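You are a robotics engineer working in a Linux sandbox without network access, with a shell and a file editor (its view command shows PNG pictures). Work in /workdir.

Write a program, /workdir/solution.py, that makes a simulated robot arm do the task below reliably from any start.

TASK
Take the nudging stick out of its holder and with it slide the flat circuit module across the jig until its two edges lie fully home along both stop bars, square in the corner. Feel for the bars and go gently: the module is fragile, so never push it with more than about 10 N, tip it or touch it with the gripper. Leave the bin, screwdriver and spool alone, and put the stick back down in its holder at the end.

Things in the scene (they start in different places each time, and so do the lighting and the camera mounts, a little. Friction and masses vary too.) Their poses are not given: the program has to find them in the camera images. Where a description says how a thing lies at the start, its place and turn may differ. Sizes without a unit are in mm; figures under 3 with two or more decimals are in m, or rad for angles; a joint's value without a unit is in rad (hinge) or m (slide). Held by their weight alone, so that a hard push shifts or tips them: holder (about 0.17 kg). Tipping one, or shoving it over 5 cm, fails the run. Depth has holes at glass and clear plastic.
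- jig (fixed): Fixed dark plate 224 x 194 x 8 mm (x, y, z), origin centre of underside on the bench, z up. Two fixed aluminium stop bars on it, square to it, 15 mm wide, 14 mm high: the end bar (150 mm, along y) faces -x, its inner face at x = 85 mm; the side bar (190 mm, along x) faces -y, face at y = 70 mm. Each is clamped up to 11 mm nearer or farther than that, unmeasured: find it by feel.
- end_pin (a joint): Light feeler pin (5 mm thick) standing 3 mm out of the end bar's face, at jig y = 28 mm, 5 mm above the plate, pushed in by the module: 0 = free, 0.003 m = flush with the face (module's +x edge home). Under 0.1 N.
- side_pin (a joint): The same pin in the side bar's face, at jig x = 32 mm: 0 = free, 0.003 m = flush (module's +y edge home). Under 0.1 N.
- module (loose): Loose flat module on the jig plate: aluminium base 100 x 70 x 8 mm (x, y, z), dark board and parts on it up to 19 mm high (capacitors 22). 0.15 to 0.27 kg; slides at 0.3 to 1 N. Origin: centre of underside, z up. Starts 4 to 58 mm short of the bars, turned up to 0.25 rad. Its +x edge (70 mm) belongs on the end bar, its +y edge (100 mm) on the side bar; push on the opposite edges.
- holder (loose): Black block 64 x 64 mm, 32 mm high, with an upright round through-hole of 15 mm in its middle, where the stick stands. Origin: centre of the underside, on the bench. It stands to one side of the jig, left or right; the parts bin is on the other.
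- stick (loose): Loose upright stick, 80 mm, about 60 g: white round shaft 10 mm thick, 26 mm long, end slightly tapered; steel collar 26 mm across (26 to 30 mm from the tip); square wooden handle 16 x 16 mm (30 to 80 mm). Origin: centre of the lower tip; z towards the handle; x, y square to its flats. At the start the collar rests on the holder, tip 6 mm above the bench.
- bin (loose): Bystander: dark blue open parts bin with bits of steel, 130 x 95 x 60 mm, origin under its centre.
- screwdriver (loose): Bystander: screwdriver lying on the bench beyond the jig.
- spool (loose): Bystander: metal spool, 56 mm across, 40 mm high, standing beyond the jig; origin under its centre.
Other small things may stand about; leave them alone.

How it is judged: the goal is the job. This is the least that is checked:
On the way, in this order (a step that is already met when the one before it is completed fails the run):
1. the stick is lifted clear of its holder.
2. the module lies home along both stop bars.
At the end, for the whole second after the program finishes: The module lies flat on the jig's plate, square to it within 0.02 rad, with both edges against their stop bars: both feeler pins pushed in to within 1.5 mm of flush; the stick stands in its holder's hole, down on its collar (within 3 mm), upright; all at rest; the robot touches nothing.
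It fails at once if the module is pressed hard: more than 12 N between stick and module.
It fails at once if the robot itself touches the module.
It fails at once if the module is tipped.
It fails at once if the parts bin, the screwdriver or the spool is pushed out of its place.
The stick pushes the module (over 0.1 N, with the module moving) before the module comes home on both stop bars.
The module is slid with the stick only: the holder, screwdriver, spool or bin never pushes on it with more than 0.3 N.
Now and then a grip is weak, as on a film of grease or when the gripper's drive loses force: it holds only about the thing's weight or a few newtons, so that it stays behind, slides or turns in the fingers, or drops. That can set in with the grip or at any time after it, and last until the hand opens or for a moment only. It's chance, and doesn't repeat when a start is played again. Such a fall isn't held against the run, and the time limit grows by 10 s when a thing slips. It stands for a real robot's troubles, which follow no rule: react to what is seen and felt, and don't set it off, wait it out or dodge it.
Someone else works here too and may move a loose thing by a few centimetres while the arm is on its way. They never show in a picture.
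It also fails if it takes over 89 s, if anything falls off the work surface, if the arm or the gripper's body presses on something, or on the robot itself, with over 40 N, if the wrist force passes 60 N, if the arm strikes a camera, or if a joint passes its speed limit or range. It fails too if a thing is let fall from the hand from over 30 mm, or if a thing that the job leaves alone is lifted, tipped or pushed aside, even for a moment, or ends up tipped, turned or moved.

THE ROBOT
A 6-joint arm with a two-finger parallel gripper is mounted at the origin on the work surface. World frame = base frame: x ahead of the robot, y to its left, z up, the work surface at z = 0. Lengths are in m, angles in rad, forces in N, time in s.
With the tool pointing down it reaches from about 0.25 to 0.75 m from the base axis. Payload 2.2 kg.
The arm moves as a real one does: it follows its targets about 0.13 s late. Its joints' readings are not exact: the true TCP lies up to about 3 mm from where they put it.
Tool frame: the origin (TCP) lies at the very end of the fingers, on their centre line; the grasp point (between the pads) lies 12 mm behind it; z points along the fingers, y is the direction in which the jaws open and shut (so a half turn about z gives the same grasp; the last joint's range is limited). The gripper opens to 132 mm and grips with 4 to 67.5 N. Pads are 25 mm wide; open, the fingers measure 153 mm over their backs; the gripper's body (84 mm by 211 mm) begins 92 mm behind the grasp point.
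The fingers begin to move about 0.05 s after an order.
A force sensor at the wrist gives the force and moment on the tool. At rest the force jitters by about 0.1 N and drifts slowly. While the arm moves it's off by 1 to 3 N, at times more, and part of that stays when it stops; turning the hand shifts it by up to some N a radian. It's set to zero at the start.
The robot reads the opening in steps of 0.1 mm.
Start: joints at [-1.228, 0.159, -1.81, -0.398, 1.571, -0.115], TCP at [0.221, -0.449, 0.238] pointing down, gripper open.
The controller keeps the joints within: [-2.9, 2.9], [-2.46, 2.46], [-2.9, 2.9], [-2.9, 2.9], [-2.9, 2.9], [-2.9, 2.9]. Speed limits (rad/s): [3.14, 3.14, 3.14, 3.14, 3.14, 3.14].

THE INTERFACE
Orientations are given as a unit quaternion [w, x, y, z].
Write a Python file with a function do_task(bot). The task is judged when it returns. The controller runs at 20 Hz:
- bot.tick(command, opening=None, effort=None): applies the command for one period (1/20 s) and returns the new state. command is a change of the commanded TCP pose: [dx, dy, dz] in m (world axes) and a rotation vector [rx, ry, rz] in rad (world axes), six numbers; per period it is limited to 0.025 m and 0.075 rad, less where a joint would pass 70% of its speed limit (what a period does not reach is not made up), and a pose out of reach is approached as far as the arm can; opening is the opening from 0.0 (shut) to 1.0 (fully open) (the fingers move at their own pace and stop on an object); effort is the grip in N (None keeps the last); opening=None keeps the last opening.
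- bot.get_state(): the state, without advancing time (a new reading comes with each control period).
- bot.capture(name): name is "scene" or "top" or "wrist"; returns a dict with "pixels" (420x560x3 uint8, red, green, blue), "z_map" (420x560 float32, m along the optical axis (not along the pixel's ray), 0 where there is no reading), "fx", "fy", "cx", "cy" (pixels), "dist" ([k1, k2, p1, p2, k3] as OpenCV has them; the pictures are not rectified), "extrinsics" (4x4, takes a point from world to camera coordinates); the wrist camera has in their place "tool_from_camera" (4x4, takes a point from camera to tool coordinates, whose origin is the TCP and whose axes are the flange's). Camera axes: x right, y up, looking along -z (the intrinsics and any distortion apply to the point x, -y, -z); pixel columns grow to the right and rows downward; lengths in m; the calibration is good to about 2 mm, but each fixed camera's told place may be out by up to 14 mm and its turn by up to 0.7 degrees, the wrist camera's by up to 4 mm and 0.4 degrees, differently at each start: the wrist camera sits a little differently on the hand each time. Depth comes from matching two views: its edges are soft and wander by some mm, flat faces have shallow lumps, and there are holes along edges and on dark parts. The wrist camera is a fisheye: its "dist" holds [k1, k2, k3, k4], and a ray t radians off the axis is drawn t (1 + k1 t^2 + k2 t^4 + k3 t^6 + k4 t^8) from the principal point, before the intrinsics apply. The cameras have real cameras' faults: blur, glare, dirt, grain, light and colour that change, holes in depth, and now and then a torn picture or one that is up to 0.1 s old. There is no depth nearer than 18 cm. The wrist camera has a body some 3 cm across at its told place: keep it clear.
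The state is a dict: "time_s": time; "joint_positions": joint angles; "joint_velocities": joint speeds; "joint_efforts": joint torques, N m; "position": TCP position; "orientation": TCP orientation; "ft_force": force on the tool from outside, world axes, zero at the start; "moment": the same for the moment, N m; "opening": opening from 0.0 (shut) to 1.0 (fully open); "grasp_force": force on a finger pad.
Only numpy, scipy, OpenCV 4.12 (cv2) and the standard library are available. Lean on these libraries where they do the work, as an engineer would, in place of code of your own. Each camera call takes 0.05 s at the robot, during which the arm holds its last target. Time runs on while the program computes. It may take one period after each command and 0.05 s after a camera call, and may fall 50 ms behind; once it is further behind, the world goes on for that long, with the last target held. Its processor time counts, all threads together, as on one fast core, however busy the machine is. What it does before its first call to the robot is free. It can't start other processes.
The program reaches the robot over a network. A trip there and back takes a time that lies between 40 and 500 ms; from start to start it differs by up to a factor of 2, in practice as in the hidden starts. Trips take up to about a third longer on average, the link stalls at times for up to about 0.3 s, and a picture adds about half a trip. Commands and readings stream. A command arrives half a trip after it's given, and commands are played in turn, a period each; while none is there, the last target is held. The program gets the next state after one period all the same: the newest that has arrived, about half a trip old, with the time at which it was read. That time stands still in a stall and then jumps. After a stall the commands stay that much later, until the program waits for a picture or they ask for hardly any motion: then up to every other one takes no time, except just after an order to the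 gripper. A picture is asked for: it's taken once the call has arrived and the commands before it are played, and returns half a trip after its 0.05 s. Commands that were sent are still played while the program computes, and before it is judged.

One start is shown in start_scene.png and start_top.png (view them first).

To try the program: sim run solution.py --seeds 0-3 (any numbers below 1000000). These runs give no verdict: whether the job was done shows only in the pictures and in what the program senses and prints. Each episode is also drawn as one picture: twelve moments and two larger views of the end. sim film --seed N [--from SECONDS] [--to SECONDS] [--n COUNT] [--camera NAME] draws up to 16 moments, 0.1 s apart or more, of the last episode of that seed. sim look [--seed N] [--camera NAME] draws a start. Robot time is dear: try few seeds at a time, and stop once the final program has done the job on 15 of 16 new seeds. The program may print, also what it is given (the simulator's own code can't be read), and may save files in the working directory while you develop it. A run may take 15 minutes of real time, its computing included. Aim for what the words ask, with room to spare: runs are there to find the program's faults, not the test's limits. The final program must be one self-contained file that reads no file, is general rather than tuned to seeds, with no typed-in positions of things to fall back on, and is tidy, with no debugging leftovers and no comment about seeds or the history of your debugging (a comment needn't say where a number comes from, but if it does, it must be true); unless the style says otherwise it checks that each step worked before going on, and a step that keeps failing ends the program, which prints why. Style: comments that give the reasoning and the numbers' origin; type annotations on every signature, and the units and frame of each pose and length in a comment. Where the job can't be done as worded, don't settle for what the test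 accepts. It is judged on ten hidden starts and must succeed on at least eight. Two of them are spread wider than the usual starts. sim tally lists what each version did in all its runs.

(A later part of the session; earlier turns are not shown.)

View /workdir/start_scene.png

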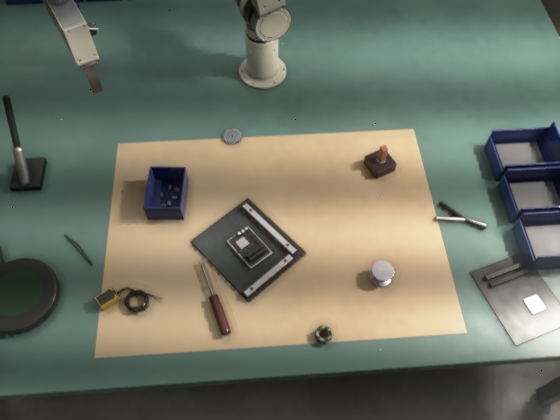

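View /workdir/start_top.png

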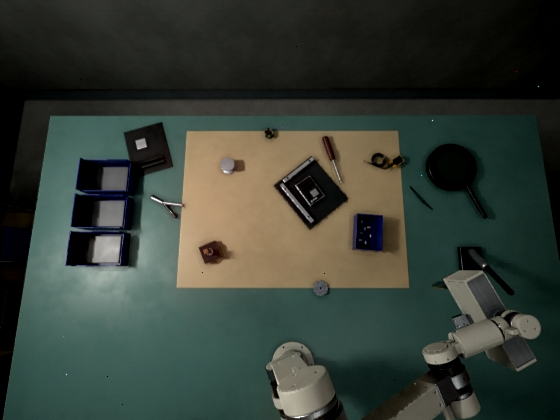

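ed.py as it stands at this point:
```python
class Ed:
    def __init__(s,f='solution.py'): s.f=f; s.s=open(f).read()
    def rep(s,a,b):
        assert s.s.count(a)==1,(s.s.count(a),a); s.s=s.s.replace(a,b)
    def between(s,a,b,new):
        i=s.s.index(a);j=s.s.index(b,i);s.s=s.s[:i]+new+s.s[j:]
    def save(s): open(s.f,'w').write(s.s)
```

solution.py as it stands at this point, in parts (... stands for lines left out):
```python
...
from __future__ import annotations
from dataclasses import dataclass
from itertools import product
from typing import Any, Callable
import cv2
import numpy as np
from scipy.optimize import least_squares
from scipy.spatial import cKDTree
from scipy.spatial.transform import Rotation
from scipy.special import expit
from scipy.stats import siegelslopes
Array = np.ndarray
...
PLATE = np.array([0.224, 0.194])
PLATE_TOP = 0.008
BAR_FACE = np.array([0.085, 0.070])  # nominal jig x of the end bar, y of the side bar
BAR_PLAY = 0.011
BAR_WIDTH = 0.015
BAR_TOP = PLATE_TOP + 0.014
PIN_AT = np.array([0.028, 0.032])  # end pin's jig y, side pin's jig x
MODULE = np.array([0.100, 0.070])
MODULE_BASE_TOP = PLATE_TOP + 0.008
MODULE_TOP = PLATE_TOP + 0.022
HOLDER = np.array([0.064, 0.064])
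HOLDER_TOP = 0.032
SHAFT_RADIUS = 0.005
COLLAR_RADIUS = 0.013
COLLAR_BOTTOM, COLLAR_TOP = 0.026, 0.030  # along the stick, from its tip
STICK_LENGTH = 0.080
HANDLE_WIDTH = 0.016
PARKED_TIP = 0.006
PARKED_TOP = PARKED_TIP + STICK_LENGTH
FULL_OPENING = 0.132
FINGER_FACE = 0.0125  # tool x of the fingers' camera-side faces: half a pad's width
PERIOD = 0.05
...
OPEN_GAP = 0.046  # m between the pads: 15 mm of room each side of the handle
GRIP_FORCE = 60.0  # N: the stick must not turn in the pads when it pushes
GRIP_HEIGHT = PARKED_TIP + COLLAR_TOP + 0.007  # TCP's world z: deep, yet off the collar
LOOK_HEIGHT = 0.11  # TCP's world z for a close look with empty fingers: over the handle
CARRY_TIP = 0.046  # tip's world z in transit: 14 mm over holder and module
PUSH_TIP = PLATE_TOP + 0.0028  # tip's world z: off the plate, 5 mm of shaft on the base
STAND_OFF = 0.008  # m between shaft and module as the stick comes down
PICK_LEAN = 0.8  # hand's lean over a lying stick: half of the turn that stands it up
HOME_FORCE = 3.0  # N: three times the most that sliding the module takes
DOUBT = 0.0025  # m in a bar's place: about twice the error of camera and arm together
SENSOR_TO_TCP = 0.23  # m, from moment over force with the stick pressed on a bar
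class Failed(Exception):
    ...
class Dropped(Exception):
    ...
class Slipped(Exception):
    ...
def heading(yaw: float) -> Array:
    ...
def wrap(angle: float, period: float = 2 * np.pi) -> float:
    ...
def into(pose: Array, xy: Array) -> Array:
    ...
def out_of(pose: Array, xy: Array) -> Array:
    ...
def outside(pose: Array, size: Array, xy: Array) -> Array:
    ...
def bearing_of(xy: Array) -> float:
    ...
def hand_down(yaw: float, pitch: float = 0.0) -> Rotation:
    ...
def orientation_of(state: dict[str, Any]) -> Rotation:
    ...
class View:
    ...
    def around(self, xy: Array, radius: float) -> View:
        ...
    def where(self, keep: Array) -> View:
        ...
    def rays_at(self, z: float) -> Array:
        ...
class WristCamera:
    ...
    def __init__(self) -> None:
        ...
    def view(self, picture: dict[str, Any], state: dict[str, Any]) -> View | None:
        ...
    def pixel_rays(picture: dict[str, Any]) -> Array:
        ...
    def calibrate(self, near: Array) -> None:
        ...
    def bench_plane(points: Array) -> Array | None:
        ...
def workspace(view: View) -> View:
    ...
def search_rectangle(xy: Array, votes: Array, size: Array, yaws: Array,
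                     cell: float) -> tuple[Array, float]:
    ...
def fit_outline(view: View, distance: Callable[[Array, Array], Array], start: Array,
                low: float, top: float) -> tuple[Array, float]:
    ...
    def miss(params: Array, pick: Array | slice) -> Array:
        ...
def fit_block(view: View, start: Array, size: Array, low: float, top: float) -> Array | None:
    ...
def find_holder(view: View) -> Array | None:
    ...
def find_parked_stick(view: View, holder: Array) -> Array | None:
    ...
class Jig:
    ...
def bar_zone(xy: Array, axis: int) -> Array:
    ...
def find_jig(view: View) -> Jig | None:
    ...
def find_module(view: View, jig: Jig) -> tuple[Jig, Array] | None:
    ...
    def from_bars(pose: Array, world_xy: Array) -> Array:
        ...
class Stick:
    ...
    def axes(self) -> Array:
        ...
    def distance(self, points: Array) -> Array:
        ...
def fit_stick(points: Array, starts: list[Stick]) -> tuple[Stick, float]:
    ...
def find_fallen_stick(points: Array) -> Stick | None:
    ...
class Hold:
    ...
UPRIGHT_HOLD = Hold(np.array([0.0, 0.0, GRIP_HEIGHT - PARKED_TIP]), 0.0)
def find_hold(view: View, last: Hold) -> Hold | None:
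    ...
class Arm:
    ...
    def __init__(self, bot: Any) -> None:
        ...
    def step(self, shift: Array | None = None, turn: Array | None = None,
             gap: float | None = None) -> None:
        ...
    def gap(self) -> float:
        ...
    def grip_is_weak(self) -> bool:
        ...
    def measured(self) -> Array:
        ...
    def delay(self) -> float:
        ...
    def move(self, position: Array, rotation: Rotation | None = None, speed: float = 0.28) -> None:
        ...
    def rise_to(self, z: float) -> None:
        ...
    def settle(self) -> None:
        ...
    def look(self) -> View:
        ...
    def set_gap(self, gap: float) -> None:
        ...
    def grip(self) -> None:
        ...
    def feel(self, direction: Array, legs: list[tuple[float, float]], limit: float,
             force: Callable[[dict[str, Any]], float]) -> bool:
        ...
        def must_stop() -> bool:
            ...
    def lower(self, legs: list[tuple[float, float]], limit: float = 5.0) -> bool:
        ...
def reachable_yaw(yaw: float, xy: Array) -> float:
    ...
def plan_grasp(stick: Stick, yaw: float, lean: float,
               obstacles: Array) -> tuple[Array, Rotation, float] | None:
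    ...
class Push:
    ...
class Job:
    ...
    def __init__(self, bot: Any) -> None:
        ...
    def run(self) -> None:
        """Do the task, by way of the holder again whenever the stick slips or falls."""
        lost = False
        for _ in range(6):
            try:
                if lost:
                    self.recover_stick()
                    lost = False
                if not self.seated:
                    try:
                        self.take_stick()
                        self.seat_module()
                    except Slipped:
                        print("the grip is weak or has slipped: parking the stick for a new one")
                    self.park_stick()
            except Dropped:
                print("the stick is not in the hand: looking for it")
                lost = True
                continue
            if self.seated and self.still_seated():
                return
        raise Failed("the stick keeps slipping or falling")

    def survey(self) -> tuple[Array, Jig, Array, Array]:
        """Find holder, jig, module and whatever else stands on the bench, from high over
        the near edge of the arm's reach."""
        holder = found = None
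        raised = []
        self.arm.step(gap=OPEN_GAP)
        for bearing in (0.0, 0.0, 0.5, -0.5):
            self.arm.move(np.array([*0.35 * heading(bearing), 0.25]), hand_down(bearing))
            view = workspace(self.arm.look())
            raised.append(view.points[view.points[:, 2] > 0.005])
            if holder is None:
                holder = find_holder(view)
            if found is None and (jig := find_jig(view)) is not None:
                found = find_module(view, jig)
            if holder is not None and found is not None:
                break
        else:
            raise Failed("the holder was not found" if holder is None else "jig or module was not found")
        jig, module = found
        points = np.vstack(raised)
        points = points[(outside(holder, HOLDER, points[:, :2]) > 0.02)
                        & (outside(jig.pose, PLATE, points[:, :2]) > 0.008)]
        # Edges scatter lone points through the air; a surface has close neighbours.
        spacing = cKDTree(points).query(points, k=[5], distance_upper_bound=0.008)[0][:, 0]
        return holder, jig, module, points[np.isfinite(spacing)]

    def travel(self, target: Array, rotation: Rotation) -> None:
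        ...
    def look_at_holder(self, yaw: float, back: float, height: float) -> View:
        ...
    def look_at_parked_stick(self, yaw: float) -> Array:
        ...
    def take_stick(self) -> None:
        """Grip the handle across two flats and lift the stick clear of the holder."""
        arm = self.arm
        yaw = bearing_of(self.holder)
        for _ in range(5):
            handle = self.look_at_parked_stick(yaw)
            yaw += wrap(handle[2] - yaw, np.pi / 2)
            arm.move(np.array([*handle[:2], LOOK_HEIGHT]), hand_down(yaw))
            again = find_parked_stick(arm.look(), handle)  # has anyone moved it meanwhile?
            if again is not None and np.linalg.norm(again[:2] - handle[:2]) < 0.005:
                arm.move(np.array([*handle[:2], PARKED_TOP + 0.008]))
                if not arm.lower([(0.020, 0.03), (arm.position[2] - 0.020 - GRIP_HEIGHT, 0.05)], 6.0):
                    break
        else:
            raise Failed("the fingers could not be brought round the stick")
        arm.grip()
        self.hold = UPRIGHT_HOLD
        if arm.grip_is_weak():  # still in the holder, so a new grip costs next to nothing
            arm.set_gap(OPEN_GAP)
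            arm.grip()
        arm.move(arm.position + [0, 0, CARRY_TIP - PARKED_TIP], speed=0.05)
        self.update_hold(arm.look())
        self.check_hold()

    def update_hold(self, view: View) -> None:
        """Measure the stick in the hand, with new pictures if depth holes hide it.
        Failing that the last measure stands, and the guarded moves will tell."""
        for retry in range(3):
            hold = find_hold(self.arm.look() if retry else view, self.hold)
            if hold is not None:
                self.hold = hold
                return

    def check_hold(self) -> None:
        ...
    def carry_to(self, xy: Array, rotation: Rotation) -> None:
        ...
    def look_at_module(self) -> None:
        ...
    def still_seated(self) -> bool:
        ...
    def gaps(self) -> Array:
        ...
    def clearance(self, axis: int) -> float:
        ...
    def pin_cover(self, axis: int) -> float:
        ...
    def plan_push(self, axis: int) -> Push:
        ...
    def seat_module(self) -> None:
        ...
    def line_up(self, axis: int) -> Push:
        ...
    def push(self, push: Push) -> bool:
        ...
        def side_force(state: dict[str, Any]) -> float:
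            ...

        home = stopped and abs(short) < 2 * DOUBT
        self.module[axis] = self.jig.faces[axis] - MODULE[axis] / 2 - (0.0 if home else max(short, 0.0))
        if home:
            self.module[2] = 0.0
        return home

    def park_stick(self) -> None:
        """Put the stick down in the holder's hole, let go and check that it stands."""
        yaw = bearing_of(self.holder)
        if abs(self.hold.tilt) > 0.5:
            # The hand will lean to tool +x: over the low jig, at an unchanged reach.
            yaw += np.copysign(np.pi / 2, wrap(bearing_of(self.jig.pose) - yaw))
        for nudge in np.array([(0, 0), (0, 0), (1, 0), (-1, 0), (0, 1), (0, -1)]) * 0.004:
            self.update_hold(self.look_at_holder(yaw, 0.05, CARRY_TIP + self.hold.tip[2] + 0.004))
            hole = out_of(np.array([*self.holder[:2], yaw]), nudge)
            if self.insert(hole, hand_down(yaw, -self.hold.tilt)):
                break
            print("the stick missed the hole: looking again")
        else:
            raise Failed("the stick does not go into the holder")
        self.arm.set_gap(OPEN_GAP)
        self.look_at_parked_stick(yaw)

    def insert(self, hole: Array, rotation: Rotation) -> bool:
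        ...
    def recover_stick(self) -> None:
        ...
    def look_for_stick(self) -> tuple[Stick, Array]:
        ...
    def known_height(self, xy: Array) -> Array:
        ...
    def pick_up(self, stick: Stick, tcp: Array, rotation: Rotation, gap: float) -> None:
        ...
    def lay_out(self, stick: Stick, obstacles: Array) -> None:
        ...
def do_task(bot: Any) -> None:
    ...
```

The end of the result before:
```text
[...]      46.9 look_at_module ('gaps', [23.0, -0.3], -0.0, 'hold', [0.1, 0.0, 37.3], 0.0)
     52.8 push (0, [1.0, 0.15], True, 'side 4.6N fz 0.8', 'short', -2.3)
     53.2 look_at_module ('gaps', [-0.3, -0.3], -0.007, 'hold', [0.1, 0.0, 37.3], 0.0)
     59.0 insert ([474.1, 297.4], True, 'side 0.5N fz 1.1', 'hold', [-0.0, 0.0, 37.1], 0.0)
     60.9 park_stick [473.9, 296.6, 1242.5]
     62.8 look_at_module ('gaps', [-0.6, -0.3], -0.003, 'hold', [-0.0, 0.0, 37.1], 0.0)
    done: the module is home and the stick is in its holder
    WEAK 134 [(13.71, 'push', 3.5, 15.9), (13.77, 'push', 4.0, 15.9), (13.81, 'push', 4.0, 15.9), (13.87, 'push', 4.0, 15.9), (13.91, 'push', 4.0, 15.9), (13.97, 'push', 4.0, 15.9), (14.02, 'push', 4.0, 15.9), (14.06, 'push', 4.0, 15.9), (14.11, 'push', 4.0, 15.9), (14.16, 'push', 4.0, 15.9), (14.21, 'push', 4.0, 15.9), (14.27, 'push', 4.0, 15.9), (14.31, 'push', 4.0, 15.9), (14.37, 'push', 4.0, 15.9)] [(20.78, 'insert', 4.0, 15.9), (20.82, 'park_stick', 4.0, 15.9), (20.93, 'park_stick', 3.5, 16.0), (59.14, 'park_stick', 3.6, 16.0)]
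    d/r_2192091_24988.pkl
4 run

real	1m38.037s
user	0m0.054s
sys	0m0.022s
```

```bash
cd /workdir; python3 - <<'E'
from ed import Ed
e=Ed()
e.between('        lost = False\n        for _ in range(6)','    def survey','''        lost = False
        for _ in range(5):
            try:
                if lost:
                    self.recover_stick()
                    lost = False
                if not self.seated:
                    self.take_stick()
                    self.work_with_stick()
                    self.park_stick()
            except Dropped:
                print("the stick is not in the hand: looking for it")
                lost = True
                continue
            if self.still_seated():
                return
        raise Failed("the stick keeps falling, or the module keeps leaving its corner")

    def work_with_stick(self) -> None:
        """Seat the module, renewing the grip as often as it goes bad."""
        for _ in range(4):
            try:
                self.check_hold()
                self.seat_module()
                return
            except Slipped:
                print("the grip is weak or has slipped: renewing it in the holder")
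                self.renew_grip()
        raise Failed("the stick keeps slipping")

''')
e.between('''        arm.grip()
        self.hold = UPRIGHT_HOLD''','    def update_hold','''        self.lift_stick()

    def lift_stick(self) -> None:
        """With the open fingers round the parked stick, grip it and lift it out."""
        arm = self.arm
        arm.grip()
        self.hold = UPRIGHT_HOLD
        arm.move(arm.position + [0, 0, CARRY_TIP - PARKED_TIP], speed=0.05)
        self.update_hold(arm.look())

    def renew_grip(self) -> None:
        """Stand the stick in the holder, let go and take it again."""
        yaw = self.release_in_holder()
        self.arm.move(np.array([*self.holder[:2], GRIP_HEIGHT]), hand_down(yaw), speed=0.03)
        self.arm.settle()
        self.lift_stick()

''')
e.between('    def park_stick','        for nudge','''    def park_stick(self) -> None:
        """Leave the stick in the holder and check that it stands there."""
        self.look_at_parked_stick(self.release_in_holder())

    def release_in_holder(self) -> float:
        """Put the stick down in the holder's hole and let go; returns the hand's yaw."""
        yaw = bearing_of(self.holder)
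        if abs(self.hold.tilt) > 0.5:
            # The hand will lean to tool +x: over the low jig, at an unchanged reach.
            yaw += np.copysign(np.pi / 2, wrap(bearing_of(self.jig.pose) - yaw))
        else:  # the hole is round, so turn no more than keeps the camera facing outwards
            yaw += np.clip(wrap(bearing_of(self.arm.rotation.apply([1, 0, 0])) - yaw), -1.5, 1.5)
''')
e.rep('''        self.arm.set_gap(OPEN_GAP)
        self.look_at_parked_stick(yaw)
''','''        self.arm.set_gap(OPEN_GAP)
        return yaw
''')
e.save()
E
cat > inj_drop.py <<'E'

# fault: the stick is let fall from low down, over the bench or the jig
import random as _rnd
_R=_rnd.SystemRandom()
_S={'mode':_R.choice(_MODES),'done':False,'t':_R.choice([8,8,20])}
def _inject(s,c,o,e):
    if _S['done'] or s.t<_S['t'] or not _job.arm.holding: return c,o,e
    a=_job.arm;p=a.position;b=s.b
    def go(d,n,o=None):
        for i in range(n): b.tick([*(np.array(d)/n),0,0,0],o)
    ang=_R.uniform(0,6.28);v=np.array([np.cos(ang),np.sin(ang),0])
    if _S['mode']=='bench':
        if outside(_job.jig.pose,PLATE,p[:2])>0.01 and outside(_job.holder,HOLDER,p[:2])>0.045 and p[2]<0.095:
            _S['done']=True;print('INJECT drop bench',s.t,round(ang,2));dz=p[2]-.037-.024
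            go([0,0,0],5);go([0,0,-dz],8);go([0,0,0],5);go(-v*.012,5);go(v*.012,3);go(v*.012,3,.5);go([0,0,.06+dz],5);go(-v*.012,4,0.);go([0,0,-.06],8)
    elif s.tag=='push' and p[2]<.07 and c[2]>0:
        _S['done']=True;print('INJECT drop jig',s.t,round(ang,2))
        go([0,0,0],6);go(v*.004,2);go(v*.004,2,.5);go([0,0,.07],5);go(-v*.008,4,0.);go([0,0,-.03],8);a.position=a.position+[0,0,.04]
    return c,o,e
E
(echo; echo "_MODES=['bench']"; cat inj_drop.py) > inj.py; python3 mkdev.py inj.py; time sim run dev.py --seeds 18-21 | grep -v -e drawn -e WEAK
```

```text
seed 18: ran (78.57 s, 0.6 s of it while the program computed)
  peaks (forces smoothed over 0.04 s; joint_speed as a share of its limit): {'wrist_N': 7.28, 'joint_speed': 0.7}
  printed:
      2.2 survey ([426.9, 338.8, 140.4], [466.1, -49.1, 5611.0], [94.7, 61.4], [9.4, 5.5, -234.3], 3866, 'delay', 0.21)
      8.7 take_stick ([425.9, 338.3, 130.9], [0.3, 0.0, 37.3], 0.0, 'mount', [[-2.3, 0.7, 0.0]], 3)
    INJECT drop bench 9.2667 4.46
    the stick is not in the hand: looking for it
     13.6 look_for_stick ([418.9, 237.7, 14.2], np.float64(-2.17), np.float64(1.65))
     18.7 pick_up ([392.0, 198.2, 13.2], 0.034, 'side 3.6N fz 3.4', [34.0, -0.0, 33.6], 0.854, 14.8)
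     26.1 insert ([424.6, 336.8], True, 'side 4.3N fz 6.8', 'hold', [35.1, -0.0, 30.9], np.float64(0.949))
     28.5 park_stick [424.4, 336.9, 131.4]
     35.6 take_stick ([424.8, 337.3, 131.8], [0.3, 0.0, 37.0], 0.0, 'mount', [[-2.3, 0.5, 0.0]], 7)
     37.8 look_at_module ('gaps', [35.7, 21.1], -0.226, 'hold', [0.3, 0.0, 36.8], 0.0)
     44.4 push (1, [0.0, 1.0], True, 'side 4.4N fz 0.8', 'short', -2.2)
     46.7 look_at_module ('gaps', [38.1, -0.3], -0.005, 'hold', [0.2, 0.0, 36.7], 0.0)
     52.6 push (0, [1.0, 0.15], True, 'side 4.5N fz 1.0', 'short', -1.7)
     53.0 look_at_module ('gaps', [0.2, -0.7], -0.015, 'hold', [0.3, 0.0, 37.3], 0.0)
     55.5 look_at_module ('gaps', [-0.3, 0.5], 0.003, 'hold', [0.3, 0.0, 37.0], 0.0)
     59.8 push (1, [0.15, 1.0], True, 'side 4.4N fz 1.0', 'short', -2.0)
     60.1 look_at_module ('gaps', [-0.6, 0.7], -0.016, 'hold', [0.3, 0.0, 37.1], 0.0)
     62.7 look_at_module ('gaps', [-0.2, -0.2], 0.017, 'hold', [0.4, 0.0, 37.4], 0.0)
     67.3 push (0, [1.0, 0.15], True, 'side 5.6N fz 1.7', 'short', -2.2)
     67.8 look_at_module ('gaps', [0.1, 0.1], 0.006, 'hold', [0.3, 0.0, 36.8], 0.0)
     73.2 insert ([423.0, 337.5], True, 'side 0.5N fz 0.9', 'hold', [0.3, 0.0, 37.3], 0.0)
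     75.2 park_stick [422.8, 337.4, 132.1]
     77.0 look_at_module ('gaps', [-1.2, -0.1], -0.007, 'hold', [0.3, 0.0, 37.3], 0.0)
    done: the module is home and the stick is in its holder
    d/r_2193677_31445.pkl
seed 19: ran (63.88 s, 0.54 s of it while the program computed)
  peaks (forces smoothed over 0.04 s; joint_speed as a share of its limit): {'wrist_N': 4.56, 'joint_speed': 0.52}
  printed:
      2.2 survey ([342.6, 362.2, 406.5], [549.4, 35.5, 5573.5], [80.0, 78.1], [-2.5, -0.4, 56.4], 3722, 'delay', 0.26)
      9.0 take_stick ([340.5, 362.2, 411.4], [0.5, 0.0, 37.2], 0.0, 'mount', [[-0.6, -1.9, 0.0]], 3)
    INJECT drop bench 9.6583 2.11
    the stick is not in the hand: looking for it
     14.1 look_for_stick ([388.4, 270.1, 1.4], np.float64(2.18), np.float64(1.08))
     20.2 pick_up ([364.3, 304.8, 27.2], 0.025, 'side 3.9N fz 1.7', [10.9, 0.0, 48.3], 0.276, 15.9)
     25.5 insert ([339.5, 361.1], True, 'side 2.1N fz 4.2', 'hold', [15.1, 0.0, 48.2], 0.318)
     27.4 park_stick [339.6, 361.1, 401.3]
     34.8 take_stick ([339.8, 361.5, 402.5], [0.4, 0.0, 37.6], 0.0, 'mount', [[-0.7, -1.9, 0.0]], 7)
     37.1 look_at_module ('gaps', [33.0, 44.1], 0.062, 'hold', [0.4, 0.0, 37.3], 0.0)
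     43.9 push (1, [0.0, 1.0], True, 'side 4.5N fz 1.8', 'short', -1.8)
     46.2 look_at_module ('gaps', [31.8, -0.4], -0.005, 'hold', [0.3, 0.0, 37.4], 0.0)
     52.3 push (0, [1.0, 0.15], True, 'side 4.7N fz 1.3', 'short', -2.6)
     52.8 look_at_module ('gaps', [-0.7, -0.5], -0.001, 'hold', [0.3, 0.0, 37.0], 0.0)
     58.2 insert ([338.1, 361.2], True, 'side 0.8N fz 3.0', 'hold', [0.5, 0.0, 37.3], 0.0)
     60.2 park_stick [338.2, 360.8, 401.8]
     62.3 look_at_module ('gaps', [-0.8, -0.7], -0.008, 'hold', [0.5, 0.0, 37.3], 0.0)
    done: the module is home and the stick is in its holder
    d/r_2193493_31446.pkl
seed 20: ran (80.44 s, 0.72 s of it while the program computed)
  peaks (forces smoothed over 0.04 s; joint_speed as a share of its limit): {'wrist_N': 5.0, 'joint_speed': 0.52}
  printed:
      2.3 survey ([438.9, -346.4, 1153.9], [435.3, -19.5, 35.0], [82.3, 68.6], [-5.2, -10.4, 157.7], 3758, 'delay', 0.28)
      9.2 take_stick ([440.3, -348.1, 1154.1], [0.3, 0.0, 37.3], 0.0, 'mount', [[0.4, -0.0, 0.0]], 3)
     10.7 look_at_module ('gaps', [37.5, 44.3], 0.156, 'hold', [0.4, 0.0, 37.8], 0.0)
     17.8 push (1, [0.0, 1.0], True, 'side 3.9N fz 1.1', 'short', -2.3)
     20.1 look_at_module ('gaps', [33.4, -0.8], -0.003, 'hold', [0.6, 0.0, 38.1], 0.0)
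     26.3 push (0, [1.0, 0.15], True, 'side 4.6N fz 2.7', 'short', -3.0)
     26.7 look_at_module ('gaps', [-0.8, -0.4], 0.014, 'hold', [0.4, 0.0, 37.6], 0.0)
     29.1 look_at_module ('gaps', [-0.2, -0.4], -0.001, 'hold', [0.5, 0.0, 37.3], 0.0)
     33.2 push (1, [0.15, 1.0], True, 'side 4.2N fz 0.3', 'short', -1.9)
     33.6 look_at_module ('gaps', [-1.2, 0.6], -0.001, 'hold', [0.5, 0.0, 37.3], 0.0)
     36.3 look_at_module ('gaps', [-1.2, -0.8], -0.015, 'hold', [0.6, 0.0, 37.4], 0.0)
     41.0 push (0, [1.0, 0.15], True, 'side 4.9N fz 1.3', 'short', -3.4)
     41.4 look_at_module ('gaps', [-0.9, -0.6], 0.01, 'hold', [0.5, 0.0, 37.3], 0.0)
    INJECT drop bench 42.225 0.09
    the stick is not in the hand: looking for it
     47.9 look_for_stick ([436.2, -141.0, 14.5], np.float64(-0.37), np.float64(1.66))
     52.5 pick_up ([480.7, -158.4, 4.2], 0.034, 'side 1.3N fz 1.2', [-47.8, 0.0, -10.3], -1.661, 15.6)
     56.7 lay_out side 1.3N fz 1.2
     60.2 look_for_stick ([326.6, -353.0, 14.6], np.float64(1.31), np.float64(1.66))
     65.8 pick_up ([338.9, -306.8, 13.2], 0.034, 'side 3.8N fz 2.0', [34.3, -0.0, 33.3], 0.862, 15.0)
     74.2 insert ([440.2, -346.5], True, 'side 4.0N fz 1.3', 'hold', [34.1, -0.0, 35.1], np.float64(0.85))
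     76.6 park_stick [439.9, -346.6, 1155.2]
     78.8 look_at_module ('gaps', [-1.0, -0.6], -0.0, 'hold', [34.1, -0.0, 35.1], np.float64(0.85))
    done: the module is home and the stick is in its holder
    d/r_2193673_31452.pkl
seed 21: ran (68.28 s, 0.71 s of it while the program computed)
  peaks (forces smoothed over 0.04 s; joint_speed as a share of its limit): {'wrist_N': 4.62, 'joint_speed': 0.52}
  printed:
      2.2 survey ([311.9, -354.1, 1441.8], [601.1, 28.3, 5623.7], [86.8, 72.7], [11.1, -9.0, 107.7], 3610, 'delay', 0.27)
      9.6 take_stick ([313.5, -353.5, 1408.0], [0.4, 0.0, 37.2], 0.0, 'mount', [[1.6, 0.3, 0.0]], 3)
     11.8 look_at_module ('gaps', [26.1, 47.0], 0.099, 'hold', [0.3, 0.0, 37.2], 0.0)
     19.0 push (1, [0.0, 1.0], True, 'side 4.7N fz 1.5', 'short', -1.6)
     21.4 look_at_module ('gaps', [23.7, -0.1], 0.004, 'hold', [0.3, 0.0, 37.6], 0.0)
     27.2 push (0, [1.0, 0.15], True, 'side 4.8N fz 1.0', 'short', -2.3)
     27.6 look_at_module ('gaps', [-0.1, -0.4], -0.011, 'hold', [0.4, 0.0, 37.3], 0.0)
    INJECT drop bench 28.5417 6.05
    the stick is not in the hand: looking for it
     35.5 look_for_stick ([525.5, -128.1, 14.5], np.float64(-0.1), np.float64(1.66))
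     35.5 look_for_stick ([525.5, -128.1, 14.5], np.float64(-0.1), np.float64(1.66))
     40.2 pick_up ([573.0, -132.7, 4.2], 0.034, 'side 0.7N fz 1.7', [-47.8, 0.0, -10.3], -1.66, 15.6)
     44.2 lay_out side 0.7N fz 1.7
     47.7 look_for_stick ([399.5, -421.9, 15.1], np.float64(1.3), np.float64(1.66))
     53.3 pick_up ([412.2, -375.9, 13.7], 0.034, 'side 3.8N fz 1.9', [34.3, -0.0, 33.3], 0.862, 15.1)
     61.6 insert ([313.6, -352.3], True, 'side 4.0N fz 2.8', 'hold', [34.6, -0.0, 35.0], np.float64(0.857))
     64.0 park_stick [313.3, -352.5, 1412.1]
     66.6 look_at_module ('gaps', [-0.4, 0.0], 0.0, 'hold', [34.6, -0.0, 35.0], np.float64(0.857))
    done: the module is home and the stick is in its holder
    d/r_2193502_31449.pkl
4 run

real	1m50.281s
user	0m0.052s
sys	0m0.026s
```

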